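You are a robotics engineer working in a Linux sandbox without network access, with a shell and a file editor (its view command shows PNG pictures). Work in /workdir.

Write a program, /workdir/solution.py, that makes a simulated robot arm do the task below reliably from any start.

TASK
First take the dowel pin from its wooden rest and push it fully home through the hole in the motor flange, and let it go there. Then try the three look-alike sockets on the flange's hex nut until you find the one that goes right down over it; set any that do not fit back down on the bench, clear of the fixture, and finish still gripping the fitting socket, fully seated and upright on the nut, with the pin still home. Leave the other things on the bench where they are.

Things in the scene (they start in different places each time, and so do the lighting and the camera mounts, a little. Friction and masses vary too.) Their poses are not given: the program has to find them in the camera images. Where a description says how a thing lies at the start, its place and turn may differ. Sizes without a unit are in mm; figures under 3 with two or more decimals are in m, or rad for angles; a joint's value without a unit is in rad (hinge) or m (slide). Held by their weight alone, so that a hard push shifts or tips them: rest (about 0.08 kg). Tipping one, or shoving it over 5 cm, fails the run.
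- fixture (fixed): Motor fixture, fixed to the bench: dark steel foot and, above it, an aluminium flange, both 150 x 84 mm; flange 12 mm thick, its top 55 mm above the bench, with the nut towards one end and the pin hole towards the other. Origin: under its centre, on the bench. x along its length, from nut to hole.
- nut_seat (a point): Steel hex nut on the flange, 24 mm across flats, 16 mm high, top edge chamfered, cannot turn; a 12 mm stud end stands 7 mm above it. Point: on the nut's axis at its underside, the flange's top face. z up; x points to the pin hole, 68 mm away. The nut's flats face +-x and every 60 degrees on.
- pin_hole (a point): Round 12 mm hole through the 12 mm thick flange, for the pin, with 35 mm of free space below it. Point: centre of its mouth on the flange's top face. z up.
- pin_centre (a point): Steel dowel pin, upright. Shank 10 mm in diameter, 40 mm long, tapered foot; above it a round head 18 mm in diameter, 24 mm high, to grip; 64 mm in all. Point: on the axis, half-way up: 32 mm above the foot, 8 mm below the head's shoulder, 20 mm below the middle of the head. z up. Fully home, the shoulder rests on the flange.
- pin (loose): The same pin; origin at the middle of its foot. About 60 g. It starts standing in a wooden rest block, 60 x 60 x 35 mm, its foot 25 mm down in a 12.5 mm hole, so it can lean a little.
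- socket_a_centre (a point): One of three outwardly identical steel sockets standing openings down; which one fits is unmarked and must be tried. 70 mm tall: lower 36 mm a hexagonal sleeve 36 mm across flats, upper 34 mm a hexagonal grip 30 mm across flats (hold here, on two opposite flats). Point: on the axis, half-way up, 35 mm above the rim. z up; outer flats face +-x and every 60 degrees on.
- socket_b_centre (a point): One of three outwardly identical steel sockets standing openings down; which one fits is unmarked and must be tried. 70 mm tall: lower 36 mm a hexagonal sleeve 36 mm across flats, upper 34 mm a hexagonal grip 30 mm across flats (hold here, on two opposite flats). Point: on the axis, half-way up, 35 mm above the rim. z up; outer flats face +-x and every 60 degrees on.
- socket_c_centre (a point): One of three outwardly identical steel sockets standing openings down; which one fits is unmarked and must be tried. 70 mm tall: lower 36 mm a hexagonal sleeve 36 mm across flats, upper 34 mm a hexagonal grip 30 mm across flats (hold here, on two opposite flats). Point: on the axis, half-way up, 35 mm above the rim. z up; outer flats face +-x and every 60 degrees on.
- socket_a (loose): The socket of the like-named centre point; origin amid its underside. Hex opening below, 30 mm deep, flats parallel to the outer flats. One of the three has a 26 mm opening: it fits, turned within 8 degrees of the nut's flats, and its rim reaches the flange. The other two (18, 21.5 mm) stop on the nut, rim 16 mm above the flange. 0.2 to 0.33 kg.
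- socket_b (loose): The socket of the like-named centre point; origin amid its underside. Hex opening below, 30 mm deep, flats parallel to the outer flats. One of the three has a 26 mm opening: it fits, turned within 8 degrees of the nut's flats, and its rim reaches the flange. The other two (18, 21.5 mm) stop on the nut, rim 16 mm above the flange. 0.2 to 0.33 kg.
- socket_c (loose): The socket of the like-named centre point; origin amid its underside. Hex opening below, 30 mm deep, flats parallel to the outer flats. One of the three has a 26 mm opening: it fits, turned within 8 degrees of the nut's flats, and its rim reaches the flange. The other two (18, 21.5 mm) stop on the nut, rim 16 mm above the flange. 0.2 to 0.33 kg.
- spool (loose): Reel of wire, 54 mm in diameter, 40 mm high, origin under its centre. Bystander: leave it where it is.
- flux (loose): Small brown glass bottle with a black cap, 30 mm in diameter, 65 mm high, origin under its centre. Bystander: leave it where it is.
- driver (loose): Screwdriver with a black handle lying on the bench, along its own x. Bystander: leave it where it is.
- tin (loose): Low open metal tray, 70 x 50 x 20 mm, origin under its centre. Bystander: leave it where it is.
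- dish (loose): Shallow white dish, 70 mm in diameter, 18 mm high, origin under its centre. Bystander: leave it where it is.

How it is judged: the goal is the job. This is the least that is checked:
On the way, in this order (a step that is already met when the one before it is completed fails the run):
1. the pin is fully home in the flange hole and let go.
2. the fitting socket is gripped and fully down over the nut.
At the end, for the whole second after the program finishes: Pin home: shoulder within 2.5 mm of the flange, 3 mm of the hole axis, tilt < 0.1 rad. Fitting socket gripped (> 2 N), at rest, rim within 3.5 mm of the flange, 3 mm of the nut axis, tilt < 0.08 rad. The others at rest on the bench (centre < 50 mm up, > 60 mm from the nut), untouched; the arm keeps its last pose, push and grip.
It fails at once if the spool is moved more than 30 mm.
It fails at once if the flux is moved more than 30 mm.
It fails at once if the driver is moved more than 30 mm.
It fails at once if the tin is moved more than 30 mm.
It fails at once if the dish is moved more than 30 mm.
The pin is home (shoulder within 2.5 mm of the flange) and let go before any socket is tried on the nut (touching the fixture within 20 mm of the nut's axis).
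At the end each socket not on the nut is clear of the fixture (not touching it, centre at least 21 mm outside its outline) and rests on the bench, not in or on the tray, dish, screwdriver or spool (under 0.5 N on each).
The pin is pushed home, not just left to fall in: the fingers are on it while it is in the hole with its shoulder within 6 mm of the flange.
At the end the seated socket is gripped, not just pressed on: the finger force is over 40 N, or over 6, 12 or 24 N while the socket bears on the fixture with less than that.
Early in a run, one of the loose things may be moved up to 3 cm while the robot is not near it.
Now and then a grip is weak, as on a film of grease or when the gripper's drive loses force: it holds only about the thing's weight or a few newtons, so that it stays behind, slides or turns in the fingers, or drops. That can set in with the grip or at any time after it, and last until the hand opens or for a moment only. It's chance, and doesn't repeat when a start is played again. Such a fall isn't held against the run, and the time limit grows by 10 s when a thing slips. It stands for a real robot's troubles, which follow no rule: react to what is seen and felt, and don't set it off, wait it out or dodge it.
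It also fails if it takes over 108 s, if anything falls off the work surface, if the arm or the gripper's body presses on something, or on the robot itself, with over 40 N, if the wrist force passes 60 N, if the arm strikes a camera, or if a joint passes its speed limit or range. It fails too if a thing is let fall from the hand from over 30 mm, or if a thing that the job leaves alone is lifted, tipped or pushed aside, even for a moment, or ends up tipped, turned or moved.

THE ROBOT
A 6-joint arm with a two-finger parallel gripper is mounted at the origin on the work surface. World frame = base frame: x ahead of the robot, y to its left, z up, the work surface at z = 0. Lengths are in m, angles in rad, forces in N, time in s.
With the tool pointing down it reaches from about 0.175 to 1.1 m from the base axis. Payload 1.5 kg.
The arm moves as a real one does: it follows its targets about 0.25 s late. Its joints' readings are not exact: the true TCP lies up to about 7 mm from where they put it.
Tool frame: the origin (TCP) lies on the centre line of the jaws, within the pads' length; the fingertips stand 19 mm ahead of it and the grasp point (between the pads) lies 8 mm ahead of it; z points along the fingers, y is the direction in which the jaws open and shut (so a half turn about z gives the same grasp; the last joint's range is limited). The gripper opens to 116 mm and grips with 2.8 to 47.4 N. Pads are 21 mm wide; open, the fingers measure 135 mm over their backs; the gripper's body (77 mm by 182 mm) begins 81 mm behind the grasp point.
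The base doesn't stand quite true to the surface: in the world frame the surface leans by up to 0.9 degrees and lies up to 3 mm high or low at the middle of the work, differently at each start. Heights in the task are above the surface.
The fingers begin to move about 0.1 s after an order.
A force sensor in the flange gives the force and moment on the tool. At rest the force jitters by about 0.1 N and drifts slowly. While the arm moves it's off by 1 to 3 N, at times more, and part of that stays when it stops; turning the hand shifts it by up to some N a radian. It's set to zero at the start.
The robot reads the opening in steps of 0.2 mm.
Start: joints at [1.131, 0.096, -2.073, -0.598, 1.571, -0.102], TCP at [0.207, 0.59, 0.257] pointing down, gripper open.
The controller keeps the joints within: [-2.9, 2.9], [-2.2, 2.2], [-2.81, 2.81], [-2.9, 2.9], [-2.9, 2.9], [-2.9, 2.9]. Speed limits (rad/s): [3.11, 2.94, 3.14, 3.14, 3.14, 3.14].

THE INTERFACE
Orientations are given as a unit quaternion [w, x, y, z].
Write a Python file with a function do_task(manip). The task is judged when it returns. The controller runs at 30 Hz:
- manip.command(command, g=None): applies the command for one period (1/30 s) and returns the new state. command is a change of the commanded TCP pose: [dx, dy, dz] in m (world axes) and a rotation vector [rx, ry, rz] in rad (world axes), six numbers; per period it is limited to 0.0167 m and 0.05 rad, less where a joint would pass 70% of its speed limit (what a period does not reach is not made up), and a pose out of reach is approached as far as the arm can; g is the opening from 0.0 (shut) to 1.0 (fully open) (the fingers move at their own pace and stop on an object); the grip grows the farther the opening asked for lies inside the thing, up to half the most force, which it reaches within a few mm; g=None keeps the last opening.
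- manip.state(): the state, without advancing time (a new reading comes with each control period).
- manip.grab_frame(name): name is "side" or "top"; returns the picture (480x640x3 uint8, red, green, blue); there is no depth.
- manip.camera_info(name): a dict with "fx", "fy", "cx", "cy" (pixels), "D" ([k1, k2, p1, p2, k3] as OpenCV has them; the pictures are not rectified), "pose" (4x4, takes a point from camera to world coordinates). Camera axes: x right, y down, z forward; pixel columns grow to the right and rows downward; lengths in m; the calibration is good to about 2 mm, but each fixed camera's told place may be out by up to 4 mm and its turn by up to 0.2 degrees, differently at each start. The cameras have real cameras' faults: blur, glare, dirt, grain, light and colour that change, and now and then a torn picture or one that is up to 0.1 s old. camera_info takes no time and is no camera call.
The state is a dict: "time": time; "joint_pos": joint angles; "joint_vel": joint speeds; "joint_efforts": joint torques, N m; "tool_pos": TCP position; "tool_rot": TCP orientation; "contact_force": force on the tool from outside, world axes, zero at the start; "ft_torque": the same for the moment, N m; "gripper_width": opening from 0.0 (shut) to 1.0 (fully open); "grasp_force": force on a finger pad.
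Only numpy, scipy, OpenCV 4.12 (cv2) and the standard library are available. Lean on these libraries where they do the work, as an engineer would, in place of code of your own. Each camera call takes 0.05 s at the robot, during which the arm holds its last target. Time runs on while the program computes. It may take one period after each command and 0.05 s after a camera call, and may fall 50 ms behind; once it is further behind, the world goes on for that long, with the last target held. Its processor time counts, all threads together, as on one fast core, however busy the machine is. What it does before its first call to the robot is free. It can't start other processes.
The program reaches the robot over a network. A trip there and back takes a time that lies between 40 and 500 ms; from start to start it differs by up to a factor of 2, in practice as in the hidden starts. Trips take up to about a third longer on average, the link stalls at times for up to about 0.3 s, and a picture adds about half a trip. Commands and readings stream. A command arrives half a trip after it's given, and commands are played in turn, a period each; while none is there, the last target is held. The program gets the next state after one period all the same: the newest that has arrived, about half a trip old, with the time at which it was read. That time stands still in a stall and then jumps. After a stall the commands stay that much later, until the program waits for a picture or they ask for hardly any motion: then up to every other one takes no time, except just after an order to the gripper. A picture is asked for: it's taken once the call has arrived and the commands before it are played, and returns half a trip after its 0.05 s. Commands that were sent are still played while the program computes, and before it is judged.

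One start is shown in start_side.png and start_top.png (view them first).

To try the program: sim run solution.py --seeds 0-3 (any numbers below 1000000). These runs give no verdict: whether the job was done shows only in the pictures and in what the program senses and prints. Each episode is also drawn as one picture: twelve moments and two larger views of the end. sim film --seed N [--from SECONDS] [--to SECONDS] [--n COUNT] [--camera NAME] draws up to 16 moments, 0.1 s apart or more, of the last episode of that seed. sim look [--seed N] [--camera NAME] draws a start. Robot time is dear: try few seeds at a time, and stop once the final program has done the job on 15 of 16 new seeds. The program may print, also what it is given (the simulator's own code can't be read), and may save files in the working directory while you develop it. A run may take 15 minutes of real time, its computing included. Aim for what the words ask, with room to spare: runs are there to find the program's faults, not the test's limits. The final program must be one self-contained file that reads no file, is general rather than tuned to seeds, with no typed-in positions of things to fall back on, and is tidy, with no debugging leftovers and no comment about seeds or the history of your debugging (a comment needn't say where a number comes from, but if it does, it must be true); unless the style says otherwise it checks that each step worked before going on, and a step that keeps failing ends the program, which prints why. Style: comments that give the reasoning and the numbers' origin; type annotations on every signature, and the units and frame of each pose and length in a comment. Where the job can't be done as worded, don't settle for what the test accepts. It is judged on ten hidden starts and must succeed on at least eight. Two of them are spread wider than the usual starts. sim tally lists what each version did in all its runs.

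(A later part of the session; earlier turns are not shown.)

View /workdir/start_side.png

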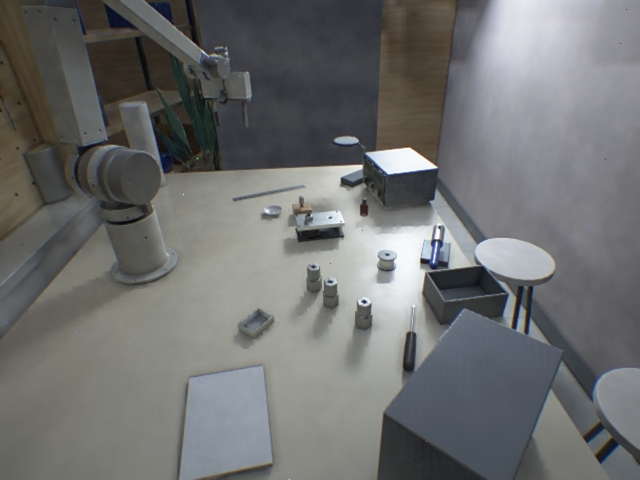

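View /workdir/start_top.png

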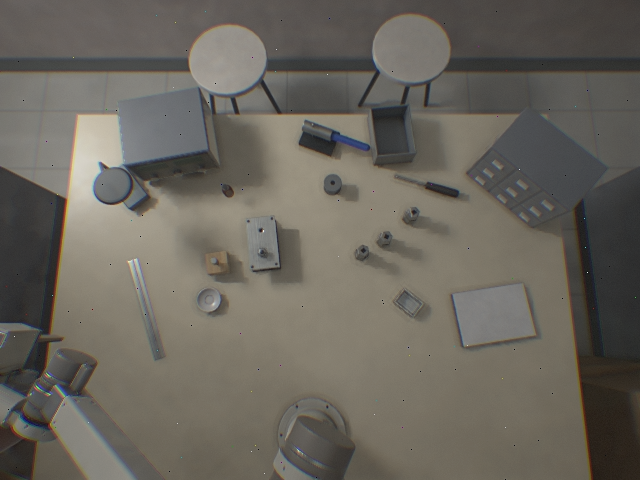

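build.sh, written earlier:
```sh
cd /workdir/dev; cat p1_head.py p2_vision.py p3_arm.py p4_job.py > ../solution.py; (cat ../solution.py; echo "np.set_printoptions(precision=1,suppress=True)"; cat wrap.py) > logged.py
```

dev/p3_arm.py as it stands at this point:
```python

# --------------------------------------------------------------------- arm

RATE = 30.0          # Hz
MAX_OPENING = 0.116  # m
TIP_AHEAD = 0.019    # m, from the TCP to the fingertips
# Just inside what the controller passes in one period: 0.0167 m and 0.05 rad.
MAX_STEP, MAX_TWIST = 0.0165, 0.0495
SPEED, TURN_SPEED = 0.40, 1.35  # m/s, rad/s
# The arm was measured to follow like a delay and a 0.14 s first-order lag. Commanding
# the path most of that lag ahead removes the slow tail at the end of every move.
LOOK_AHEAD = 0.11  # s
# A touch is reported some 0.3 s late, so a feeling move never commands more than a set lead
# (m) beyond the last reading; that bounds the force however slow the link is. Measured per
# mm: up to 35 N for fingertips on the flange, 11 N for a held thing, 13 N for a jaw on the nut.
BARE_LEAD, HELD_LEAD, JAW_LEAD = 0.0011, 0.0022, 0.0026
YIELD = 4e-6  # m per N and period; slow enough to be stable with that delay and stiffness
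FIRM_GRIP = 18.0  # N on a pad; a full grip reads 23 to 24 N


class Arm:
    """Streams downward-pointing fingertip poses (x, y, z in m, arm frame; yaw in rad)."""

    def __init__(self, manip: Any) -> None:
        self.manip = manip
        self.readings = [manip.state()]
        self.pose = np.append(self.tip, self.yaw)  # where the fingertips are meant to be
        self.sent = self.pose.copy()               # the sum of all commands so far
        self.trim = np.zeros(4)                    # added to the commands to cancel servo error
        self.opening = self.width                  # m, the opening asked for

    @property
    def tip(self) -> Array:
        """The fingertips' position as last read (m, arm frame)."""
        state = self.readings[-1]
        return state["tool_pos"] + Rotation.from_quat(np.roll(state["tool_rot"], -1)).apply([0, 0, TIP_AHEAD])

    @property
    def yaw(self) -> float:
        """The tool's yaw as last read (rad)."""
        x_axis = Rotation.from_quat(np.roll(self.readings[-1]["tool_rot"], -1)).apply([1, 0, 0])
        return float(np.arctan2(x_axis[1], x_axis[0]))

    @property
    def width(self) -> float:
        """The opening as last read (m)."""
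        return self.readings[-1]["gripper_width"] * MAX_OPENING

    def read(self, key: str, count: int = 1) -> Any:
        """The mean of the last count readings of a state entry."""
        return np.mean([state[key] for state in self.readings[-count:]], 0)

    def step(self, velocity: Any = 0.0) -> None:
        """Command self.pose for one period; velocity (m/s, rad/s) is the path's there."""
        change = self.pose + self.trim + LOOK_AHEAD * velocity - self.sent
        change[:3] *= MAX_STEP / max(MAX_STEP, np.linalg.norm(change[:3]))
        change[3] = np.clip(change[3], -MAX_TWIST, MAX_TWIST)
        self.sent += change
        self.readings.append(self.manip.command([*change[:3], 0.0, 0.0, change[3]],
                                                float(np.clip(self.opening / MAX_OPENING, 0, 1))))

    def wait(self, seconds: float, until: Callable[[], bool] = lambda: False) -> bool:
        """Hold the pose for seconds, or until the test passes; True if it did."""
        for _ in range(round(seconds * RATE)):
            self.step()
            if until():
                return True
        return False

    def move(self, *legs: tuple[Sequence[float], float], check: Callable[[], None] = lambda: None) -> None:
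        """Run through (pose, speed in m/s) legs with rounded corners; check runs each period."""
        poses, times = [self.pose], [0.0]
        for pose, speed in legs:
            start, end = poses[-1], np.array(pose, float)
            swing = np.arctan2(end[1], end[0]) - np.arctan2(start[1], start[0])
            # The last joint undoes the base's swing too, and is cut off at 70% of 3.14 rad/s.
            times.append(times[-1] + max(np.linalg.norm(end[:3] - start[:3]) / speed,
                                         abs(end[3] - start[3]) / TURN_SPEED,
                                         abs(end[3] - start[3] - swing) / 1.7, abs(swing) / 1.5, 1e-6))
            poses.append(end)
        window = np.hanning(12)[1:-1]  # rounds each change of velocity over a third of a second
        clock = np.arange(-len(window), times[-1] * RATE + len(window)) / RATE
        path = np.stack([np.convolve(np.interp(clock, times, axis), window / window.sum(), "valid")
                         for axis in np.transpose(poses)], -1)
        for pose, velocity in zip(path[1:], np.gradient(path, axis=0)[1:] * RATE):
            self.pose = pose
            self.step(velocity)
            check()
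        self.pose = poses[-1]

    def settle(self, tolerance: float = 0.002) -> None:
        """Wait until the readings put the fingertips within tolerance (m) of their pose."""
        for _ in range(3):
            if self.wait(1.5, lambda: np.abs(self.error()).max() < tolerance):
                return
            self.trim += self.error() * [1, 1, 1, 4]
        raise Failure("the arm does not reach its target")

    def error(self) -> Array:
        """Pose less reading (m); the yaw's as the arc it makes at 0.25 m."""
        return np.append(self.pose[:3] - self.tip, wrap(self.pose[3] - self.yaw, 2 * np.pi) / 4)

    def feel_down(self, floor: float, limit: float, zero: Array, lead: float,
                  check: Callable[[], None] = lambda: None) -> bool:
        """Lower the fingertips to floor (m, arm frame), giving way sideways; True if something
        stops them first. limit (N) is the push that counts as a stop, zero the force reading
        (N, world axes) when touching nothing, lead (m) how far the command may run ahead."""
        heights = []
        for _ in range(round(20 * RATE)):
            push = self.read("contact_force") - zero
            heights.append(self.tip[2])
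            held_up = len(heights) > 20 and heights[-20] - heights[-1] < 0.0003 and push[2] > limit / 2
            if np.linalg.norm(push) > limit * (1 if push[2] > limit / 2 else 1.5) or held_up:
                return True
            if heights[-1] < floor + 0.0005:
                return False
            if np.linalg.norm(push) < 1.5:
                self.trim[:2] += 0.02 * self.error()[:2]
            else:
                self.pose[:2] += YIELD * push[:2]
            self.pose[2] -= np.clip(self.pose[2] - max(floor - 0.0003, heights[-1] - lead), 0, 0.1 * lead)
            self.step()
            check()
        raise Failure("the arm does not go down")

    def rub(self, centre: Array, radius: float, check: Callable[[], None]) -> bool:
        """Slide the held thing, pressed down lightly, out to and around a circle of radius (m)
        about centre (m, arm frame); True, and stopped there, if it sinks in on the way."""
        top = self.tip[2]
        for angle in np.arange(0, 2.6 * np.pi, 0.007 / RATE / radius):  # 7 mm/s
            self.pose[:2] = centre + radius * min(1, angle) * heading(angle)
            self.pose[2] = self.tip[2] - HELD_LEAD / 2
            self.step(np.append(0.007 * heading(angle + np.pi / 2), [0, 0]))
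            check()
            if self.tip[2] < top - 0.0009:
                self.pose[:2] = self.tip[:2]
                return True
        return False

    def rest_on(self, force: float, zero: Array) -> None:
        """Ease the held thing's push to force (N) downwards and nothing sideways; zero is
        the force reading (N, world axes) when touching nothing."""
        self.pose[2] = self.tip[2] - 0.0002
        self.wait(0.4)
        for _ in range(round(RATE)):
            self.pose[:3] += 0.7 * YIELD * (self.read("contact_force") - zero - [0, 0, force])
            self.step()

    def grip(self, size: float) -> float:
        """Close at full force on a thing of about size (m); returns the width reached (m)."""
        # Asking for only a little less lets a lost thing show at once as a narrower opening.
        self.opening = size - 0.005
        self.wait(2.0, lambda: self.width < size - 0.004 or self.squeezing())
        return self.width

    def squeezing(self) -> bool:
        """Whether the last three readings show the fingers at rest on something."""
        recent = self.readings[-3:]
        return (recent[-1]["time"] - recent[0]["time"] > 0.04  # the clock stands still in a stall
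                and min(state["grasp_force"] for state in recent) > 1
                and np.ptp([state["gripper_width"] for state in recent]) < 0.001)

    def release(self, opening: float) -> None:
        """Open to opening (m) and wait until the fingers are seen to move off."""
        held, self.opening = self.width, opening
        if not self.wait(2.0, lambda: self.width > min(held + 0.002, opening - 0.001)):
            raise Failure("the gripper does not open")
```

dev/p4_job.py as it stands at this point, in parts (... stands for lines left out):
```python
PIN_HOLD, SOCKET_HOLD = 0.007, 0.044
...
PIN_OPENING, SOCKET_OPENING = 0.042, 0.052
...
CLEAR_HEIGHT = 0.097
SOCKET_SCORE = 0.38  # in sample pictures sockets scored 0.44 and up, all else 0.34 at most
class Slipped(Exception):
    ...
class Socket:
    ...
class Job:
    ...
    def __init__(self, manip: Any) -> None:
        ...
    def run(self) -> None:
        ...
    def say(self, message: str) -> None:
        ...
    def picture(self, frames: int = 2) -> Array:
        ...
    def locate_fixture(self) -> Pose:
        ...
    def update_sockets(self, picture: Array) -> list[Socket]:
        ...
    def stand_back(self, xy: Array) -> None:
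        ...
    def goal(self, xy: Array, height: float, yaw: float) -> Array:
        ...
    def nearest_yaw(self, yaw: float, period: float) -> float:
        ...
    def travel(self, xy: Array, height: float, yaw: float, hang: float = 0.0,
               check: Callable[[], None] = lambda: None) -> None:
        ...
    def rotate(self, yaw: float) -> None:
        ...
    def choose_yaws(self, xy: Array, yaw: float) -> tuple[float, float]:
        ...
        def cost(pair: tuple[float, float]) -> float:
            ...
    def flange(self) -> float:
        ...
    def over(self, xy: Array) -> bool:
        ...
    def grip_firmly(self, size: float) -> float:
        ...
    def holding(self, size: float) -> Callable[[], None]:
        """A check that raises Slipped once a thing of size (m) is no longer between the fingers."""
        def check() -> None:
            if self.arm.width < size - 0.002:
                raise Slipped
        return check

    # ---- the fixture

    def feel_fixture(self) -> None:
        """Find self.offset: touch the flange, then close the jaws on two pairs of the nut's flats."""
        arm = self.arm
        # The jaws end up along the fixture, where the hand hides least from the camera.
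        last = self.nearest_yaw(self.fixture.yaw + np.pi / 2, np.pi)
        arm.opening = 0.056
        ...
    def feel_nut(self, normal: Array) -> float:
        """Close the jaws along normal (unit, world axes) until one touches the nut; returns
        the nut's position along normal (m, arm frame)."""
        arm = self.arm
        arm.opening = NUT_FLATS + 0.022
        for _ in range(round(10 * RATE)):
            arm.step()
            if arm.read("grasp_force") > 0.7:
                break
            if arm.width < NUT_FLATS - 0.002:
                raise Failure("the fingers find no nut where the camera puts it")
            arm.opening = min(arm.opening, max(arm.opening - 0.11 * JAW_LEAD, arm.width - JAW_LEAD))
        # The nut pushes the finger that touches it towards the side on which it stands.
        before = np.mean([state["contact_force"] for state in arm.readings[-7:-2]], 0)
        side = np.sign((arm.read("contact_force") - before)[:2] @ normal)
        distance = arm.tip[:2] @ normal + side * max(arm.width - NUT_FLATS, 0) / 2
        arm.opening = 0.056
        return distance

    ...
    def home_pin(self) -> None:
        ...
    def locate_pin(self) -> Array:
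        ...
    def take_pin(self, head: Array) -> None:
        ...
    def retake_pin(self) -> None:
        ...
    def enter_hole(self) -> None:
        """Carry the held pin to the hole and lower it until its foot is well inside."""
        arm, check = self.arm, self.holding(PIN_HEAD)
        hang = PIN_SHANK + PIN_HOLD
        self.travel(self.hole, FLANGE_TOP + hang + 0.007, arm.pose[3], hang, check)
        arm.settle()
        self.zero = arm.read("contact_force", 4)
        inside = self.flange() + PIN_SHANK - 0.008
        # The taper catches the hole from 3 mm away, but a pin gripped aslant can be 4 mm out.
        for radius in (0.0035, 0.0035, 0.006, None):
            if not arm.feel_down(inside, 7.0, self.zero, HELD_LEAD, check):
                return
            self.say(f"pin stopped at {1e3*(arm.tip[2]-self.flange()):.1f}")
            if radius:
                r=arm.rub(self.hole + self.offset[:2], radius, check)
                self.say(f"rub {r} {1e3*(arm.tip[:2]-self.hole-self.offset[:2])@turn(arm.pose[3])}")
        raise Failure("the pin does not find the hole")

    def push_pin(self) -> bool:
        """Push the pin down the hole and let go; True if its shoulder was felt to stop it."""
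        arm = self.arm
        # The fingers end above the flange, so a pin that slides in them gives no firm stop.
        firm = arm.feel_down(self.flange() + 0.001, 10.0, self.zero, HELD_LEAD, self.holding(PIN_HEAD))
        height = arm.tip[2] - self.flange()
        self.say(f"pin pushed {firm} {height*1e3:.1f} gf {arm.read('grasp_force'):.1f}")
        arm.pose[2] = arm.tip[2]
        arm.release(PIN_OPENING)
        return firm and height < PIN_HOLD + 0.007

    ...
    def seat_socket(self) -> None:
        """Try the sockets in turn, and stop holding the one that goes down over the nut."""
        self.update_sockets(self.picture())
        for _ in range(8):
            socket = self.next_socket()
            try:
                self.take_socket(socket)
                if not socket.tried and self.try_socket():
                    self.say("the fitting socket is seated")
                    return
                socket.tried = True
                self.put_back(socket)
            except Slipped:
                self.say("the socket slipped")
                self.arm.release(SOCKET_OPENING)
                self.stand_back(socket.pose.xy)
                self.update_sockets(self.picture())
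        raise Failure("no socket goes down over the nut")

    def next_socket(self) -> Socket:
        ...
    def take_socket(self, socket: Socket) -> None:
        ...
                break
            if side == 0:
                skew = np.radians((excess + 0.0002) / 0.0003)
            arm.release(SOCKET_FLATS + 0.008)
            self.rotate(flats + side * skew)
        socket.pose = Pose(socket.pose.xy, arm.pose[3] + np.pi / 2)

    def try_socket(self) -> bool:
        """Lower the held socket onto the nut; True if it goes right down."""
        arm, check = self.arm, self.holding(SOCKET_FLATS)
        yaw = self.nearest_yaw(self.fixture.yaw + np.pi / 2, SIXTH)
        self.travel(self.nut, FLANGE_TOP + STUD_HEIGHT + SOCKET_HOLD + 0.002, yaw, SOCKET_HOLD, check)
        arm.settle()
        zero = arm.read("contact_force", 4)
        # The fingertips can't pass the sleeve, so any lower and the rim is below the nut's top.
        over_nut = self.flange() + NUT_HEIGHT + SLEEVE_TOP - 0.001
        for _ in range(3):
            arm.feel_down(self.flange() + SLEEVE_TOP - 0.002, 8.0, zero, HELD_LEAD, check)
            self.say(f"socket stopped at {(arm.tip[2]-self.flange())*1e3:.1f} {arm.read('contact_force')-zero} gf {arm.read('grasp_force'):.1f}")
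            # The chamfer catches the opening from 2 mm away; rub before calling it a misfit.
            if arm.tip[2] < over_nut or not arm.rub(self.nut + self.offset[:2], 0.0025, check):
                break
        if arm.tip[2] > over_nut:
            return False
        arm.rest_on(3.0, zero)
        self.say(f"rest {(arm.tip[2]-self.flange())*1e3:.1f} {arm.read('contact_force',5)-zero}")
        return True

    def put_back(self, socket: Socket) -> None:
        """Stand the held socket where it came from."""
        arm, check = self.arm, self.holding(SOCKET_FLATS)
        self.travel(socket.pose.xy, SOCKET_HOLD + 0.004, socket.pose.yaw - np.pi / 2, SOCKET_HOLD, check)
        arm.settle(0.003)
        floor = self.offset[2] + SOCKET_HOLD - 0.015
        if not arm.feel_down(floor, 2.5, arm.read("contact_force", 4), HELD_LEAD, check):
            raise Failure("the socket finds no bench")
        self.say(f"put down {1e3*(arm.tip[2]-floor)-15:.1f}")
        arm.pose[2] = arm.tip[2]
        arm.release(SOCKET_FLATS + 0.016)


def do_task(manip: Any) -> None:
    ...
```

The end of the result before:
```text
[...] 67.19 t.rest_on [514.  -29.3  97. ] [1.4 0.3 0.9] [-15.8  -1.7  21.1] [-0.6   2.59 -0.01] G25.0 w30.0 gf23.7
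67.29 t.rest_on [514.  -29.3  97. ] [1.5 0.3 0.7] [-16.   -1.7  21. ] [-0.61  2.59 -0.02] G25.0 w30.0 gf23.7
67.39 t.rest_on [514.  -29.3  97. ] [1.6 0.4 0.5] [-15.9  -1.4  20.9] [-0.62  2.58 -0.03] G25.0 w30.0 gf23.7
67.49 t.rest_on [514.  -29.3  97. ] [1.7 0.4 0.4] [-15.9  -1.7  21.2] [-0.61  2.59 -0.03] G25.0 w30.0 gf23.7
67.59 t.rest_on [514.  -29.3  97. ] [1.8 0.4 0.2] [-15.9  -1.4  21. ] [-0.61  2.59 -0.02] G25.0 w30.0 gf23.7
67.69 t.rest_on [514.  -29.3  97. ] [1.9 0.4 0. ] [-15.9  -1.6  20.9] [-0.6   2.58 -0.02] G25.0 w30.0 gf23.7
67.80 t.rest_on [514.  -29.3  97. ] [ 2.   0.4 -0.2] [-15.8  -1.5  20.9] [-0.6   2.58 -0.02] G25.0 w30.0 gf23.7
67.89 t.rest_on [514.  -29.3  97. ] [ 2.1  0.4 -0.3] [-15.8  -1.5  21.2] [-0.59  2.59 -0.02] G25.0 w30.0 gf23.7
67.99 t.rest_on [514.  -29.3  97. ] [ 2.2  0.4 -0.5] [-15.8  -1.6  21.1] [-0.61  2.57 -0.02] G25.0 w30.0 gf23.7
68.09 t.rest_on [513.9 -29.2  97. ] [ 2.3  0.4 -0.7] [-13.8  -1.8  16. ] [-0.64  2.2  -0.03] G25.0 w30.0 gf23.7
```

```bash
cd /workdir; cat > dev/kin.py <<'E'
import pickle,glob,numpy as np,subprocess
from scipy import optimize
np.set_printoptions(precision=2,suppress=True,linewidth=200)
def getlog(t): return pickle.load(open(subprocess.check_output(['python3','/workdir/dev/pick.py',str(t)]).decode().strip(),'rb'))['log']
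def fk(q,p):
    a2=q[...,1]; a3=q[...,1]-q[...,2]; a4=a3+q[...,3]; 
    r=p[0]+p[1]*np.sin(a2)+p[2]*np.sin(a3)+p[3]*np.sin(a4)+p[4]*np.cos(a4)+p[7]*np.cos(a2)+p[8]*np.cos(a3)
    z=p[5]+p[1]*np.cos(a2)+p[2]*np.cos(a3)+p[3]*np.cos(a4)-p[4]*np.sin(a4)-p[7]*np.sin(a2)-p[8]*np.sin(a3)
    y=p[6]+p[9]*(q[...,4]-np.pi/2); c,s=np.cos(q[...,0]),np.sin(q[...,0])
    return np.stack([r*c-y*s,r*s+y*c,z],-1)
def fit(L):
    q=np.array([l['joint_pos'] for l in L]);X=np.array([l['tool_pos'] for l in L])
    r=optimize.least_squares(lambda p:(fk(q,p)-X).ravel(),[0,.6,.6,.2,.2,.3,.06,0,0,.2]); return r.x,np.abs(r.fun).max()
def qcmd(L,p):
    q=np.array([l['joint_pos'] for l in L]);P=np.array([l['P'] for l in L])+[.0002,.0004,.00075]; Q=q.copy(); Q[:,4]=np.pi/2
    for _ in range(6):
        Q[:,3]=np.pi/2-Q[:,1]+Q[:,2]; f=fk(Q,p); J=[]
        for j in range(3):
            D=Q.copy(); D[:,j]+=1e-6; D[:,3]=np.pi/2-D[:,1]+D[:,2]; J.append((fk(D,p)-f)/1e-6)
        Q[:,:3]+=np.linalg.solve(np.stack(J,-1),(P-f)[...,None])[...,0]
    Q[:,3]=np.pi/2-Q[:,1]+Q[:,2]; return q,Q
E
cd dev; python3 - <<'E'
from kin import *
from scipy import signal
L=getlog(80.9); p,e=fit(L); print(p*1e3,e); q,Q=qcmd(L,p)
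Qd=np.vstack([np.repeat(Q[:1],8,0),Q[:-8]]); k=np.exp(-1/30/.143); Qd=Q[0]+signal.lfilter([1-k],[1,-k],Qd-Q[0],axis=0)
for i,l in enumerate(L):
    t=l['time']
    if (25.5<t<36 or 41<t<43) and i%5==0 or 10.5<t<14 and i%6==0: print(f"{t:.2f} {l['tag'][-9:]:9}",'e',((Qd-q)[i,:5]*1e3).round(1),'v',(l['joint_vel'][:4]*1e3).round(0),'tau',l['joint_efforts'][:5].round(1),'F',l['contact_force'].round(1))
E
```

```text
[ -0.01 472.81 493.73 168.55 222.32 287.03  63.92  -0.    -0.   222.32] 9.72185387346225e-07
10.56 feel_down e [-0.9  0.2  0.9 -0.2 -0. ] v [ -1.  11.  -1. -12.] tau [ 0.9 -5.6  8.4 -4.1 -0.2] F [ 0.3 -0.8 -0. ]
10.76 feel_down e [-1.   0.2  1.  -0.2 -0. ] v [-0. 11. -0. -9.] tau [-1.1 -5.7  9.6 -4.1 -0.2] F [ 0.4 -1.1 -0.3]
10.96 ture.wait e [-1.1  0.5  1.1  0.  -0. ] v [ 0.  2. -2. -7.] tau [-3.2 -2.9 10.9 -4.1 -0.2] F [-8.1 -1.7 13.1]
11.16 ture.wait e [-1.2  2.3  1.3 -1.1 -0. ] v [ 0.  0. -1. -0.] tau [ -3.4 -10.4  11.1  -3.8  -0.2] F [-19.7  -1.9  28.8]
11.35 .feel_nut e [-1.2 -7.6  1.4  9.7 -0. ] v [ -0. -23.  -3.  44.] tau [ -3.8 -38.7  11.6  -0.4  -0.2] F [ 0.8 -0.8  0.1]
11.55 .feel_nut e [-1.3 -3.9  1.5  3.8 -0. ] v [  1. -35.   0.  29.] tau [ -6.3 -33.6  13.5  -0.7  -0.2] F [ 0.4 -1.2 -0.5]
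11.76 .feel_nut e [-1.3 -0.7  1.5  1.3 -0. ] v [-0. -8.  0. 13.] tau [ -8.9 -34.1  15.4  -0.7  -0.2] F [ 0.3 -1.1 -0.7]
11.95 .feel_nut e [-1.3 -0.1  1.5  0.4 -0. ] v [-1. -2. -0.  2.] tau [-11.2 -34.7  17.1  -0.7  -0.2] F [ 0.5 -1.2 -0.9]
12.16 .feel_nut e [-0.3  0.1  0.3  0.1 -0. ] v [-5. -1.  9.  3.] tau [ -9.3 -34.8  15.9  -0.7  -0.2] F [ 0.5 -1.2 -0.9]
12.36 .feel_nut e [ 0.2  0.1 -0.2  0.1 -0. ] v [ 0.  1. -0.  3.] tau [ -9.6 -34.8  16.1  -0.6  -0.2] F [ 0.7 -1.  -0.5]
12.55 .feel_nut e [ 0.2  0.2 -0.2  0.1 -0. ] v [ 0. -0.  0.  0.] tau [ -9.6 -34.9  16.1  -0.5  -0.2] F [ 0.3 -1.3 -0.6]
12.76 .feel_nut e [ 0.2  0.2 -0.2  0.1 -0. ] v [ 0. -0.  0.  0.] tau [ -9.6 -34.9  16.1  -0.5  -0.2] F [ 0.1 -0.9 -0.6]
12.95 .feel_nut e [ 0.2  0.2 -0.2  0.1 -0. ] v [-0.  0.  0. -0.] tau [ -9.6 -34.9  16.1  -0.4  -0.2] F [ 0.5 -1.  -0.9]
13.16 .feel_nut e [ 0.2  0.2 -0.2 -0.9 -0. ] v [-1. -0. -0.  8.] tau [ -9.6 -34.9  16.1  -0.8  -0.2] F [ 0.3 -1.1 -0.7]
13.36 .feel_nut e [ 0.2  0.2 -0.2 -1.  -0. ] v [-0. -0.  0. -1.] tau [ -9.6 -34.8  16.1  -0.8  -0.2] F [ 0.4 -1.1 -0.5]
13.55 .feel_nut e [ 0.2  0.2 -0.2 -1.  -0. ] v [-0.  1. -0.  1.] tau [ -9.6 -34.9  16.1  -0.8  -0.2] F [ 0.5 -1.  -0.4]
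13.75 .feel_nut e [ 0.2  0.2 -0.2 -1.  -0. ] v [ 0.  1. -1.  0.] tau [ -9.6 -34.9  16.1  -0.7  -0.2] F [ 0.5 -1.2 -0.5]
13.96 .feel_nut e [ 0.2  0.2 -0.2 -1.  -0. ] v [ 1. -0. -0.  0.] tau [ -9.6 -34.8  16.1  -0.7  -0.2] F [ 0.5 -1.  -0.6]
25.64 avel.move e [-6.6 -0.6 -4.3  4.2 -0.3] v [-305. -287.  -18.  155.] tau [-35.  -34.2   1.1  -1.1   0.2] F [ 0.3  0.1 -0.6]
25.80 avel.move e [-18.8  -0.9 -15.1   1.1  -0.2] v [-651. -206. -214.   18.] tau [-21.8 -30.9   3.7  -0.8   0.2] F [ 0.9 -0.8  0.6]
25.98 avel.move e [-13.2   1.3 -10.8  -1.6  -0.2] v [-731. -122. -139.    1.] tau [-16.3 -29.6   7.9  -1.2   0.2] F [ 0.4 -2.3 -2.2]
26.15 avel.move e [-6.5  2.5 -9.4 -2.9 -0.2] v [-742.  -30.  -32.    1.] tau [-15.4 -26.8   8.5  -1.6   0.2] F [ 1.6 -0.8 -0.7]
26.31 avel.move e [-12.4   6.2  -5.   -2.2  -0.1] v [-731.    3.    0.   -3.] tau [-14.3   2.3  20.6  -1.3   0.2] F [ 2.2 -2.2 -1.1]
26.48 avel.move e [-7.9 10.3  2.  -0.6 -0.1] v [-590.  154.  133.    0.] tau [-0.5  5.6 20.8 -2.1  0.2] F [ 1.2 -3.4 -1.1]
26.65 avel.move e [-5.5 10.1 -0.  -4.8 -0.1] v [-168.  257.   -5. -289.] tau [ 2.5  6.5 15.8 -4.4  0.2] F [ 0.3 -3.  -0.7]
26.81 ttle.wait e [-3.5  6.7 -5.7 -7.  -0.1] v [ -29.  237.    0. -216.] tau [ -8.1 -16.6   5.   -4.2   0.1] F [ 1.4 -2.3 -1. ]
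26.98 ttle.wait e [-2.9  0.5 -4.2 -3.9 -0.2] v [-16.  39. -34. -56.] tau [ -9.4 -15.9   5.9  -4.3   0.1] F [ 0.6 -2.2 -1.1]
27.15 feel_down e [-1.5  1.1 -1.3 -0.9 -0.2] v [-10.   1.  -7. -15.] tau [-9.5 -6.7  5.5 -4.3  0. ] F [ 0.6 -2.1 -1. ]
27.32 feel_down e [-0.5  1.1 -0.7 -0.3 -0.2] v [-6.  8. -5. -9.] tau [-9.5 -6.5  5.1 -4.3  0. ] F [ 0.4 -2.1 -0.8]
27.48 feel_down e [-0.1  0.5 -0.2 -0.2 -0.2] v [ -2.  10.  -4. -11.] tau [-9.6 -7.3  5.2 -4.3 -0. ] F [ 0.6 -2.1 -1. ]
27.65 feel_down e [-0.   0.2 -0.1 -0.1 -0.2] v [ -0.  11.  -3. -10.] tau [-9.6 -7.   5.2 -4.3 -0.1] F [ 0.3 -2.4 -1.2]
27.82 feel_down e [-0.   0.1 -0.  -0.1 -0.2] v [ -1.  13.  -3. -13.] tau [-9.6 -7.   5.1 -4.3 -0.1] F [ 0.4 -2.3 -0.6]
27.98 feel_down e [ 0.   0.1  0.  -0.1 -0.2] v [ -0.  12.  -3. -15.] tau [-9.5 -7.3  5.1 -4.3 -0.1] F [ 0.6 -2.4 -1.1]
28.14 feel_down e [ 0.   0.2 -0.  -0.2 -0.2] v [  0.  11.  -2. -14.] tau [-9.4 -7.1  5.  -4.3 -0.2] F [ 0.7 -2.3 -1.1]
28.31 feel_down e [ 0.1  0.2 -0.  -0.2 -0.2] v [  0.  14.  -2. -13.] tau [-9.1 -7.3  5.  -4.3 -0.2] F [ 0.6 -2.  -0.9]
28.48 feel_down e [ 0.1  0.2  0.  -0.2 -0.2] v [ -0.  13.  -3. -16.] tau [-8.7 -7.3  5.  -4.3 -0.3] F [ 0.6 -2.  -0.8]
28.65 feel_down e [ 0.2  0.1  0.  -0.1 -0.2] v [  0.  13.  -2. -17.] tau [-8.3 -7.3  5.  -4.3 -0.3] F [ 0.5 -2.2 -1.2]
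28.80 feel_down e [ 0.2  0.3 -0.  -0.3 -0.2] v [  0.  12.   0. -20.] tau [-7.8 -7.5  4.9 -4.2 -0.4] F [ 0.4 -2.   0.1]
28.98 feel_down e [ 0.3  0.5 -0.3  1.4 -0.2] v [  0.  10.   1. -22.] tau [-7.1 -4.7  4.1 -3.5 -0.4] F [-0.1 -1.5  4.7]
29.15 _hole.rub e [ 0.3  1.  -0.7  2.6 -0.3] v [  0.   7.   1. -16.] tau [-6.9 -3.2  3.7 -2.9 -0.4] F [-0.7 -0.8  8.6]
29.32 _hole.rub e [ 0.6  1.2 -0.8  3.2 -0.3] v [-0.  1.  0.  0.] tau [-4.7 -3.8  4.1 -2.6 -0.4] F [-1.  -0.4  9.6]
29.48 _hole.rub e [ 1.7  1.2  0.3  4.2 -0.3] v [ 0.  1. -1. -0.] tau [-1.9 -1.1  6.1 -2.3 -0.4] F [-1.  -0.5  9.7]
29.65 _hole.rub e [ 3.   1.8  1.6  4.7 -0.4] v [-1.  4.  1.  0.] tau [ 2.3 -1.   7.8 -2.2 -0.4] F [-0.8 -0.6 13.3]
29.81 _hole.rub e [ 5.   2.   2.2  4.9 -0.4] v [ 1. -0. -0. -1.] tau [ 6.8 -0.6  8.  -2.1 -0.4] F [-0.9 -0.5 14.5]
29.98 _hole.rub e [ 6.3  1.4  1.1  4.8 -0.4] v [-0.  0. -1. -8.] tau [ 8.6 -4.5  5.4 -2.1 -0.4] F [-1.  -0.5 12.9]
30.15 _hole.rub e [ 6.5  0.1 -1.1  4.3 -0.4] v [ 0.  0.  0. -2.] tau [  8.  -10.3   1.9  -2.3  -0.4] F [-1.1 -0.3 12.3]
30.31 _hole.rub e [ 5.9 -1.5 -3.4  4.  -0.4] v [  1.  -1.  -9. -16.] tau [  5.8 -16.8  -0.5  -2.3  -0.4] F [-1.1 -0.5 12.9]
30.48 _hole.rub e [ 4.7 -3.2 -4.   6.3 -0.4] v [ -0.  -1.  -6. -13.] tau [  1.8 -23.1  -1.4  -1.5  -0.4] F [-0.8 -0.5 16.6]
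30.65 _hole.rub e [ 3.  -4.4 -4.8  7.4 -0.4] v [ 0. -1. -4. -8.] tau [ -3.  -26.7  -2.4  -1.2  -0.4] F [-0.9 -0.2 19. ]
30.82 _hole.rub e [ 1.  -4.8 -5.2  7.9 -0.4] v [ 0.  0. -2. -6.] tau [ -8.2 -27.1  -2.7  -1.   -0.4] F [-0.6 -0.  19.7]
30.98 _hole.rub e [-1.1 -4.6 -5.2  7.8 -0.4] v [-1.  0. -0. -0.] tau [-12.8 -25.2  -2.5  -1.   -0.4] F [-1.  -0.  19.9]
31.15 _hole.rub e [-1.6 -3.8 -4.5  8.  -0.9] v [-8.  1. -0. -1.] tau [-12.3 -21.4  -1.   -0.9  -0.5] F [-1.1  2.5 21.1]
31.32 _hole.rub e [-1.8 -2.7 -3.   8.3 -1.2] v [-7. -1.  1.  2.] tau [-12.2 -16.2   1.6  -0.8  -0.6] F [-1.4  2.7 20.5]
31.48 _hole.rub e [-1.9 -1.2 -0.9  8.9 -1.7] v [-4.  1.  1.  0.] tau [-12.3  -9.8   5.1  -0.5  -0.7] F [-1.5  2.9 20.4]
31.65 _hole.rub e [-2.   0.6  1.6  9.6 -1.7] v [ 1. -0.  0. -1.] tau [-12.5  -2.7   8.9  -0.2  -0.7] F [-1.8  3.5 21.1]
31.82 _hole.rub e [-1.7  2.4  4.  10.3 -1.7] v [0. 1. 7. 4.] tau [-10.7   4.4  11.8   0.   -0.7] F [-1.7  3.3 19. ]
31.98 _hole.rub e [-0.7  2.8  4.7 11.  -1.5] v [-0. 11. 15. -1.] tau [-7.6  2.1 11.8  0.3 -0.7] F [-2.2  2.4 19. ]
32.15 _hole.rub e [ 0.9  2.6  4.7 11.5 -1.3] v [2. 7. 9. 2.] tau [-3.   1.4 12.3  0.6 -0.7] F [-2.9  0.6 17.9]
32.31 _hole.rub e [ 2.8  2.5  5.  12.  -1.2] v [-3.  5.  3. -5.] tau [ 1.9  1.3 12.5  0.7 -0.7] F [-2.8 -0.3 17.4]
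32.47 _hole.rub e [ 4.8  2.4  5.  12.2 -1.2] v [ 1.  2. -0. -3.] tau [ 6.8  1.1 12.5  0.8 -0.7] F [-3.   0.4 17.9]
32.64 _hole.rub e [ 6.7  2.2  4.7 12.  -1.1] v [ 7.  1. -1.  1.] tau [ 9.5 -0.5 11.6  0.7 -0.7] F [-2.5 -0.4 17.6]
32.82 _hole.rub e [ 6.9  1.4  3.5 11.6  0.2] v [ 7.  1. -0.  2.] tau [ 9.8 -4.8  9.3  0.5 -0.3] F [-2.2 -2.4 16.2]
32.98 _hole.rub e [ 7.2  0.1  1.6 11.1  1.2] v [ 5. -0.  0. -0.] tau [ 10.4 -10.7   6.1   0.3  -0. ] F [-2.1 -3.7 15.2]
33.15 _hole.rub e [ 7.3 -1.7 -0.4  9.8  0.9] v [  8.  19. -28.  40.] tau [  9.9 -17.5   2.5  -0.3   0.1] F [-1.2 -0.3  1.9]
33.32 feel_down e [ 5.4 -3.6  0.3  4.9  1.2] v [ 16.   0. -16.  23.] tau [  9.3 -30.1   5.1  -0.8   0.3] F [ 0.7 -2.7 -0.5]
33.48 feel_down e [ 2.1 -3.   0.9  2.5  1.1] v [-0.  1.  1.  4.] tau [  6.  -25.    8.8  -0.7   0.6] F [ 0.8 -2.3 -1. ]
33.65 feel_down e [-1.3  1.7  3.9  0.8  0.5] v [ 1. -0. -1.  1.] tau [  1.4 -10.6  14.5  -1.    0.6] F [ 1.2 -2.4 -0.9]
33.82 feel_down e [-2.5  3.4  5.  -1.6  0.2] v [ 0. 28.  3.  2.] tau [-3.4 -5.4 19.8 -2.1  0.5] F [ 1.3 -1.9 -0.9]
33.98 feel_down e [-3.1  1.6  2.7 -4.3  0.1] v [-0. 29. 18. -1.] tau [-8.6 -8.6 18.8 -3.7  0.5] F [ 0.6 -1.9 -0.8]
34.14 feel_down e [-2.8  0.5  1.1 -3.3  0.1] v [-13.  20.   9. -36.] tau [-10.2  -8.1  18.9  -4.2   0.6] F [ 0.8 -2.1 -1. ]
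34.32 feel_down e [-1.3  0.2  0.8 -2.2 -1.4] v [ -7.  17.  -0. -18.] tau [-10.9  -8.1  19.9  -4.6  -0.1] F [-0.7  0.6 -0.4]
34.48 feel_down e [-0.8  0.1  0.8 -1.5 -1.8] v [ -3.  17.   1. -20.] tau [-12.1  -8.2  20.4  -4.9  -0.6] F [-1.8  2.6  0.3]
34.65 feel_down e [-0.7  0.1  0.6 -1.5 -1.9] v [  0.  16.  -0. -13.] tau [-12.6  -8.2  20.3  -5.   -0.7] F [-2.5  3.4  0.3]
34.82 feel_down e [-0.7  0.1  0.4 -1.7 -2. ] v [  1.  17.  -1. -15.] tau [-12.3  -8.3  19.8  -5.   -0.7] F [-2.5  3.4  0.6]
34.98 feel_down e [-0.5  0.1  0.1 -1.9 -2. ] v [  0.  16.  -0. -14.] tau [-11.9  -8.3  19.2  -5.1  -0.7] F [-2.6  3.4  0.8]
35.15 feel_down e [-0.3  0.1 -0.3 -2.1 -2.1] v [ -1.  13.   1. -18.] tau [-11.5  -8.6  18.7  -5.2  -0.8] F [-3.1  2.6  0.8]
35.32 feel_down e [-0.2  0.1 -0.6 -2.1 -2.2] v [ -0.  14.  -1. -11.] tau [-11.   -8.7  18.1  -5.2  -0.8] F [-3.6  3.   0.8]
35.48 feel_down e [ 0.   0.1 -0.9 -2.5 -2.2] v [ 0.  7. -0. -8.] tau [-10.6  -9.4  17.7  -5.3  -0.8] F [-3.8  3.   1.1]
35.65 feel_down e [ 0.2 -0.1 -1.2 -2.3 -2.2] v [ 1.  2.  0. -7.] tau [-10.1  -8.3  17.3  -5.3  -0.8] F [-4.2  3.1  1.1]
35.82 feel_down e [ 0.4  0.1 -1.5 -2.3 -2.1] v [ -0.  11.  -1. -16.] tau [-9.7 -8.3 16.8 -5.3 -0.8] F [-4.   2.9  1.1]
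35.98 feel_down e [ 0.5  0.2 -1.8 -2.8 -2.2] v [  0.  13.   0. -12.] tau [-9.3 -9.  16.2 -5.4 -0.8] F [-4.1  3.2  1.4]
41.10 feel_down e [ 4.8 -1.7 -8.4 -2.  -1.8] v [-0. -0. -2. -0.] tau [  1.2 -15.9   6.2  -5.2  -0.8] F [-3.4  0.8  1. ]
41.31 feel_down e [ 5.  -1.7 -5.2  0.7 -0.6] v [  0.  -0. -22. -12.] tau [ 11.3 -21.9   4.4  -4.3  -0.9] F [ 0.7 -1.1 -0.4]
41.48 feel_down e [ 2.8 -1.7 -2.5  1.4  0.2] v [ 15.   1. -10.  -8.] tau [  9.6 -25.5   3.2  -3.8  -0.7] F [ 2.3 -2.6 -0.8]
41.64 feel_down e [ 1.2 -0.6 -1.8  1.7  1.5] v [  8.   0.  -8. -13.] tau [ 10.7 -23.1   1.8  -3.3  -0.1] F [ 3.5 -4.3 -0.2]
41.82 feel_down e [ 0.8  1.3 -1.3  1.7  2.1] v [  1.   1.  -4. -16.] tau [ 12.1 -16.    1.2  -2.9   0.4] F [ 4.4 -7.   0.2]
41.98 feel_down e [ 0.8  2.5 -1.1  1.4  2.4] v [ 0. -1. -2. -6.] tau [ 12.3 -12.8   1.3  -3.1   0.5] F [ 4.3 -6.8 -0.3]
42.15 feel_down e [ 0.8  3.  -1.   1.2  2.4] v [ 1.  1. -0.  0.] tau [ 12.1 -11.3   1.5  -3.2   0.5] F [ 4.1 -6.7 -0.7]
42.31 feel_down e [ 0.7  3.2 -0.9  1.1  2.3] v [-1. -0.  0. -0.] tau [ 11.7 -10.7   1.6  -3.2   0.5] F [ 4.1 -6.7 -0.8]
42.48 feel_down e [ 0.5  3.4 -0.7  1.1  2.4] v [-1. -0. -1. -0.] tau [ 11.3 -10.2   1.8  -3.2   0.5] F [ 4.3 -6.7 -0.7]
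42.63 feel_down e [ 0.3  3.5 -0.6  1.2  2.3] v [-0.  0.  1.  1.] tau [10.9 -9.8  2.1 -3.2  0.5] F [ 4.1 -6.7 -0.6]
42.82 feel_down e [ 0.2  3.6 -0.5  1.2  2.3] v [ 0. -0.  0.  0.] tau [10.5 -9.4  2.3 -3.2  0.5] F [ 4.3 -6.7 -0.9]
42.98 feel_down e [ 0.   3.7 -0.3  1.3  2.3] v [-0.  1. -1. -1.] tau [10.1 -9.1  2.5 -3.1  0.5] F [ 4.1 -6.7 -0.9]
```

```bash
cd /workdir/dev; python3 - <<'E'
s=open('p3_arm.py').read()
s=s.replace("BARE_LEAD, HELD_LEAD, JAW_LEAD = 0.0011, 0.0022, 0.0026\nYIELD = 4e-6  # m per N and period; slow enough to be stable with that delay and stiffness\n",
"""BARE_LEAD, HELD_LEAD, JAW_LEAD = 0.0011, 0.0022, 0.0030
# In contact the servos no longer work against friction, so a joint that reverses stands still
# until its command has crossed a dead band. These are the base joint's, from its torque readings.
BASE_FRICTION, BASE_STIFFNESS = 9.6, 2200.0  # N m, N m/rad
""")
a=s.index("    def feel_down("); b=s.index("    def grip(")
s=s[:a]+'''    def feel_down(self, floor: float, limit: float, zero: Array, lead: float,
                  check: Callable[[], None] = lambda: None) -> bool:
        """Lower the fingertips to floor (m, arm frame); True if something stops them first.
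        limit (N) is the upward push at which to stop at once, zero the force reading (N, world
        axes) when touching nothing, and lead (m) how far the command may run ahead."""
        heights, slack = [], 0.0
        for _ in range(round(20 * RATE)):
            push = self.read("contact_force") - zero
            heights.append(self.tip[2])
            stuck = len(heights) > 15 and heights[-15] - heights[-1] < 0.0004
            if push[2] > limit or np.linalg.norm(push) > 25 or (stuck and push[2] > 6):
                return True
            if heights[-1] < floor + 0.0005:
                return False
            if np.linalg.norm(push) < 1.5:
                self.trim[:2] += 0.02 * self.error()[:2]
                slack *= 0.9
            elif stuck:
                slack = min(slack + 0.00005, 0.003)  # rubbing at the side, with a joint in its dead band
            lowest = max(floor - 0.0003, heights[-1] - lead) - slack
            self.pose[2] -= np.clip(self.pose[2] - lowest, -0.1 * lead, 0.1 * lead)
            self.step()
            check()
        raise Failure("the arm does not go down")

    def sweep(self, reach: float, twist: float, check: Callable[[], None]) -> bool:
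        """Slide the held thing, still pressed down, reach (m) to each side while rocking it by
        twist (rad); True, and stopped there, if it sinks in. Only the base and the last joint
        move, because reversing the others would upset the height."""
        start, origin = self.pose.copy(), self.tip
        radius = np.hypot(*origin[:2])
        across = heading(np.arctan2(origin[1], origin[0]) + np.pi / 2)
        speed, overrun = 0.005, 0.0017  # m/s, and the way (m) made before a reading has its effect
        torque = self.read("joint_efforts")[0]
        way, sunk, phase = (1 if torque > 0 else -1), False, 0.0
        for direction in (way, -way):
            self.pose[:2] += across * radius * (direction * BASE_FRICTION - torque) / BASE_STIFFNESS
            torque = direction * BASE_FRICTION
            for _ in range(round(3 * RATE)):
                sunk = self.tip[2] < origin[2] - 0.001
                aside = (self.tip - origin)[:2] @ across
                if sunk or direction * aside > (reach - overrun if direction == way else reach):
                    break
                phase += 2 * np.pi / RATE
                self.pose[:2] += across * direction * speed / RATE
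                self.pose[3] = start[3] + twist * np.sin(phase)
                self.step()
                check()
            if sunk:
                break
        self.pose[:2] = start[:2] + across * (aside + direction * overrun / 2)
        self.pose[3] += wrap(self.yaw - self.pose[3], 2 * np.pi) if sunk else start[3] - self.pose[3]
        return sunk

'''+s[b:]
open('p3_arm.py','w').write(s)

s=open('p4_job.py').read()
s=s.replace("arm.opening = NUT_FLATS + 0.022","arm.opening = NUT_FLATS + 0.025")
a=s.index("        inside = self.flange() + PIN_SHANK"); b=s.index("    def push_pin")
s=s[:a]+'''        # The taper catches the hole from 3 mm away, but a pin gripped aslant can be 4 mm out.
        if not self.find_way(self.hole, FLANGE_TOP + PIN_SHANK - 0.008, (0, 0.004, -0.004), 0.004, 0.0, check):
            raise Failure("the pin does not find the hole")

'''+s[b:]
s=s.replace('''    # ---- the fixture
''','''    def find_way(self, xy: Array, height: float, shifts: Sequence[float], reach: float, twist: float,
                 check: Callable[[], None]) -> bool:
        """Lower the held thing at xy until the fingertips are at height (m, seen frame); False if
        it won't go. Where it stops it is swept by reach (m) and twist (rad), and then set down
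        afresh at each further shift (m) away from the robot."""
        arm, floor = self.arm, height + self.offset[2]
        yaw = arm.pose[3]
        for attempt, shift in enumerate(shifts):
            if attempt:
                above = np.append(xy + self.offset[:2] + shift * xy / np.linalg.norm(xy), [arm.tip[2], yaw])
                arm.move((arm.pose + [0, 0, 0.008, 0], 0.06), (above + [0, 0, 0.008, 0], 0.03),
                         (above + [0, 0, 0.004, 0], 0.03), check=check)
                arm.settle(0.001)
            if not arm.feel_down(floor, 14.0, self.zero, HELD_LEAD, check):
                return True
            self.say(f"stopped at {(arm.tip[2]-self.flange())*1e3:.1f} {arm.read('contact_force')-self.zero} gf {arm.read('grasp_force'):.1f} yaw {np.degrees(yaw):.0f}")
            sunk = arm.sweep(reach, twist, check)
            self.say(f"sweep {sunk} {1e3*(arm.tip[:2]-xy-self.offset[:2])}")
            if sunk and not arm.feel_down(floor, 14.0, self.zero, HELD_LEAD, check):
                return True
        return False

    # ---- the fixture
''')
a=s.index("    def try_socket"); b=s.index("    def put_back")
s=s[:a]+'''    def try_socket(self, thorough: bool) -> bool:
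        """Lower the held socket onto the nut, searching more widely if thorough; True if it goes
        right down. Either way it is held afterwards."""
        arm, check = self.arm, self.holding(SOCKET_FLATS)
        yaw = self.nearest_yaw(self.fixture.yaw + np.pi / 2, SIXTH)
        self.travel(self.nut, FLANGE_TOP + STUD_HEIGHT + SOCKET_HOLD + 0.002, yaw, SOCKET_HOLD, check)
        arm.settle()
        self.zero = arm.read("contact_force", 4)
        # A socket that stops on the nut leaves the fingertips well above this height (m).
        passing = FLANGE_TOP + NUT_HEIGHT + SLEEVE_TOP + 0.001
        try:
            # The chamfer catches the opening from 2 mm away; sweep before calling it a misfit.
            if not self.find_way(self.nut, passing, (0, 0.0025, -0.0025) if thorough else (0,), 0.002, 0.06, check):
                return False
            arm.feel_down(self.flange() + SLEEVE_TOP + 0.003, 8.0, self.zero, HELD_LEAD, check)
            self.say(f"down at {(arm.tip[2]-self.flange())*1e3:.1f} {arm.read('contact_force')-self.zero} gf {arm.read('grasp_force'):.1f}")
        except Slipped:
            self.say("the socket slipped onto the nut")
            arm.release(SOCKET_OPENING)
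            arm.move((self.goal(self.nut, passing + 0.003, yaw), 0.08))
            arm.settle(0.0012)
            self.grip_firmly(SOCKET_FLATS)
        return self.socket_is_down()

    def socket_is_down(self) -> bool:
        """Whether the held socket's rim is on the flange; grips it afresh where it stands.

        The socket may have slid in the hand, so the hand's height proves nothing. But with
        the jaws a little open, the fingertips can only go down as far as its wider sleeve."""
        arm = self.arm
        arm.pose[:3] = *(self.nut + self.offset[:2]), arm.tip[2]
        arm.release(SOCKET_FLATS + 0.003)
        arm.wait(0.3)
        blocked = arm.feel_down(self.flange() + SLEEVE_TOP + 0.002, 2.5, arm.read("contact_force", 4), BARE_LEAD)
        self.say(f"sleeve blocked {blocked} {(arm.tip[2]-self.flange())*1e3:.1f}")
        if blocked:
            arm.move(([*arm.pose[:2], arm.tip[2] + SOCKET_HOLD - SLEEVE_TOP, arm.pose[3]], 0.05))
        arm.settle(0.0012)
        self.grip_firmly(SOCKET_FLATS)
        return not blocked

'''+s[b:]
s=s.replace('''                if not socket.tried and self.try_socket():
                    self.say("the fitting socket is seated")''','''                last = sum(not other.tried for other in self.sockets) == 1
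                if not socket.tried and self.try_socket(last):
                    self.arm.wait(0.5)
                    self.say(f"the fitting socket is seated {self.arm.width*1e3:.1f} {self.arm.read('contact_force',5)-self.zero}")''')
s=s.replace('''        self.travel(self.hole, FLANGE_TOP + hang + 0.007, arm.pose[3], hang, check)''','''        # The pin is least sure along the jaws, so turn them the way that the sweep goes.
        yaw = self.nearest_yaw(np.arctan2(self.hole[1], self.hole[0]), np.pi)
        self.travel(self.hole, FLANGE_TOP + hang + 0.007, yaw, hang, check)''')
open('p4_job.py','w').write(s)
E
sh build.sh; cd ..; sim run dev/logged.py --seeds 0,3,4,5
```

```text
seed 0: ran (45.59 s, 0.42 s of it while the program computed)
  peaks (forces smoothed over 0.04 s; joint_speed as a share of its limit): {'wrist_N': 41.16, 'joint_speed': 0.43}
  printed:
     16.0 s  nut felt [-7.6 -3.  -0.4] mm from where it was seen
     18.2 s  socket moved 16.5
     21.6 s  pin widths 17.3 17.9
     22.4 s  pin regrip 17.9
     28.4 s  stopped at 45.1 [-0.4  1.7 10.9] gf 23.3 yaw -8
     31.9 s  sweep True [1.7 3.5]
     35.0 s  stopped at 45.3 [-0.5  1.3 10.4] gf 23.2 yaw -8
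     38.0 s  sweep False [6.8 3.1]
     41.0 s  stopped at 45.3 [-0.3  1.2 11.3] gf 23.3 yaw -8
     44.1 s  sweep False [-1.7  4.2]
    Stopped: the pin does not find the hole
seed 3: ran (72.35 s, 0.44 s of it while the program computed)
  peaks (forces smoothed over 0.04 s; joint_speed as a share of its limit): {'wrist_N': 31.7, 'joint_speed': 0.43}
  printed:
     18.0 s  nut felt [-3.8  0.  -5.8] mm from where it was seen
     20.4 s  socket moved 20.3
     24.0 s  pin widths 17.3 17.5
     29.5 s  stopped at 46.0 [-1.7  1.8 13.2] gf 23.5 yaw 3
     32.4 s  sweep True [1.5 1.5]
     40.5 s  pin pushed True 7.5 gf 23.9
     40.8 s  the pin is home
     46.1 s  socket width 30.0 next 0
     50.3 s  stopped at 60.1 [-3.6  0.1 14.2] gf 23.7 yaw -85
     52.2 s  sweep False [ 2.5 -2. ]
     55.3 s  put down -0.2
     60.4 s  socket width 29.8 next 0
     69.3 s  down at 39.4 [ 1.3 -1.1  6. ] gf 23.7
     70.0 s  sleeve blocked False 38.3
     70.9 s  the fitting socket is seated 29.8 [0.7 0.  1.1]
seed 4: ran (93.07 s, 0.36 s of it while the program computed)
  peaks (forces smoothed over 0.04 s; joint_speed as a share of its limit): {'wrist_N': 29.66, 'joint_speed': 0.54}
  printed:
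     17.5 s  nut felt [-0.2 -2.6 -0.8] mm from where it was seen
     19.6 s  socket moved 19.0
     23.3 s  pin widths 17.3 17.5
     28.1 s  stopped at 47.9 [-0.9  1.1 11.1] gf 23.5 yaw 13
     30.9 s  sweep True [0.9 2.5]
     39.3 s  pin pushed True 9.1 gf 23.7
     39.6 s  the pin is home
     45.2 s  socket width 30.0 next 0
     51.2 s  stopped at 55.8 [-3.4 -1.  15. ] gf 23.7 yaw -54
     53.4 s  sweep False [0.6 1.9]
     56.7 s  put down 0.3
     61.9 s  socket width 29.8 next 0
     67.6 s  stopped at 59.0 [-3.1  0.3 14.2] gf 23.7 yaw 6
     69.4 s  sweep False [ 2.6 -1.3]
     73.3 s  put down 0.1
     78.5 s  socket width 29.8 next 0
     87.9 s  down at 42.2 [-1.9 -0.2  9.6] gf 23.7
     90.7 s  sleeve blocked False 38.4
     91.6 s  the fitting socket is seated 29.8 [-0.1  0.   4.8]
seed 5: stopped at 17.92 s: the force at the wrist passed 60 N (17.92 s, 0.28 s of it while the program computed)
  peaks (forces smoothed over 0.04 s; joint_speed as a share of its limit): {'wrist_N': 61.09, 'joint_speed': 0.43}
  printed:
     17.6 s  nut felt [-1.9 -3.4 -2.9] mm from where it was seen
seed 0 drawn, picture: /workdir/pics/film_43_0.png
seed 3 drawn, picture: /workdir/pics/film_43_3.png
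seed 4 drawn, picture: /workdir/pics/film_43_4.png
seed 5 drawn, picture: /workdir/pics/film_43_5.png
4 run
```

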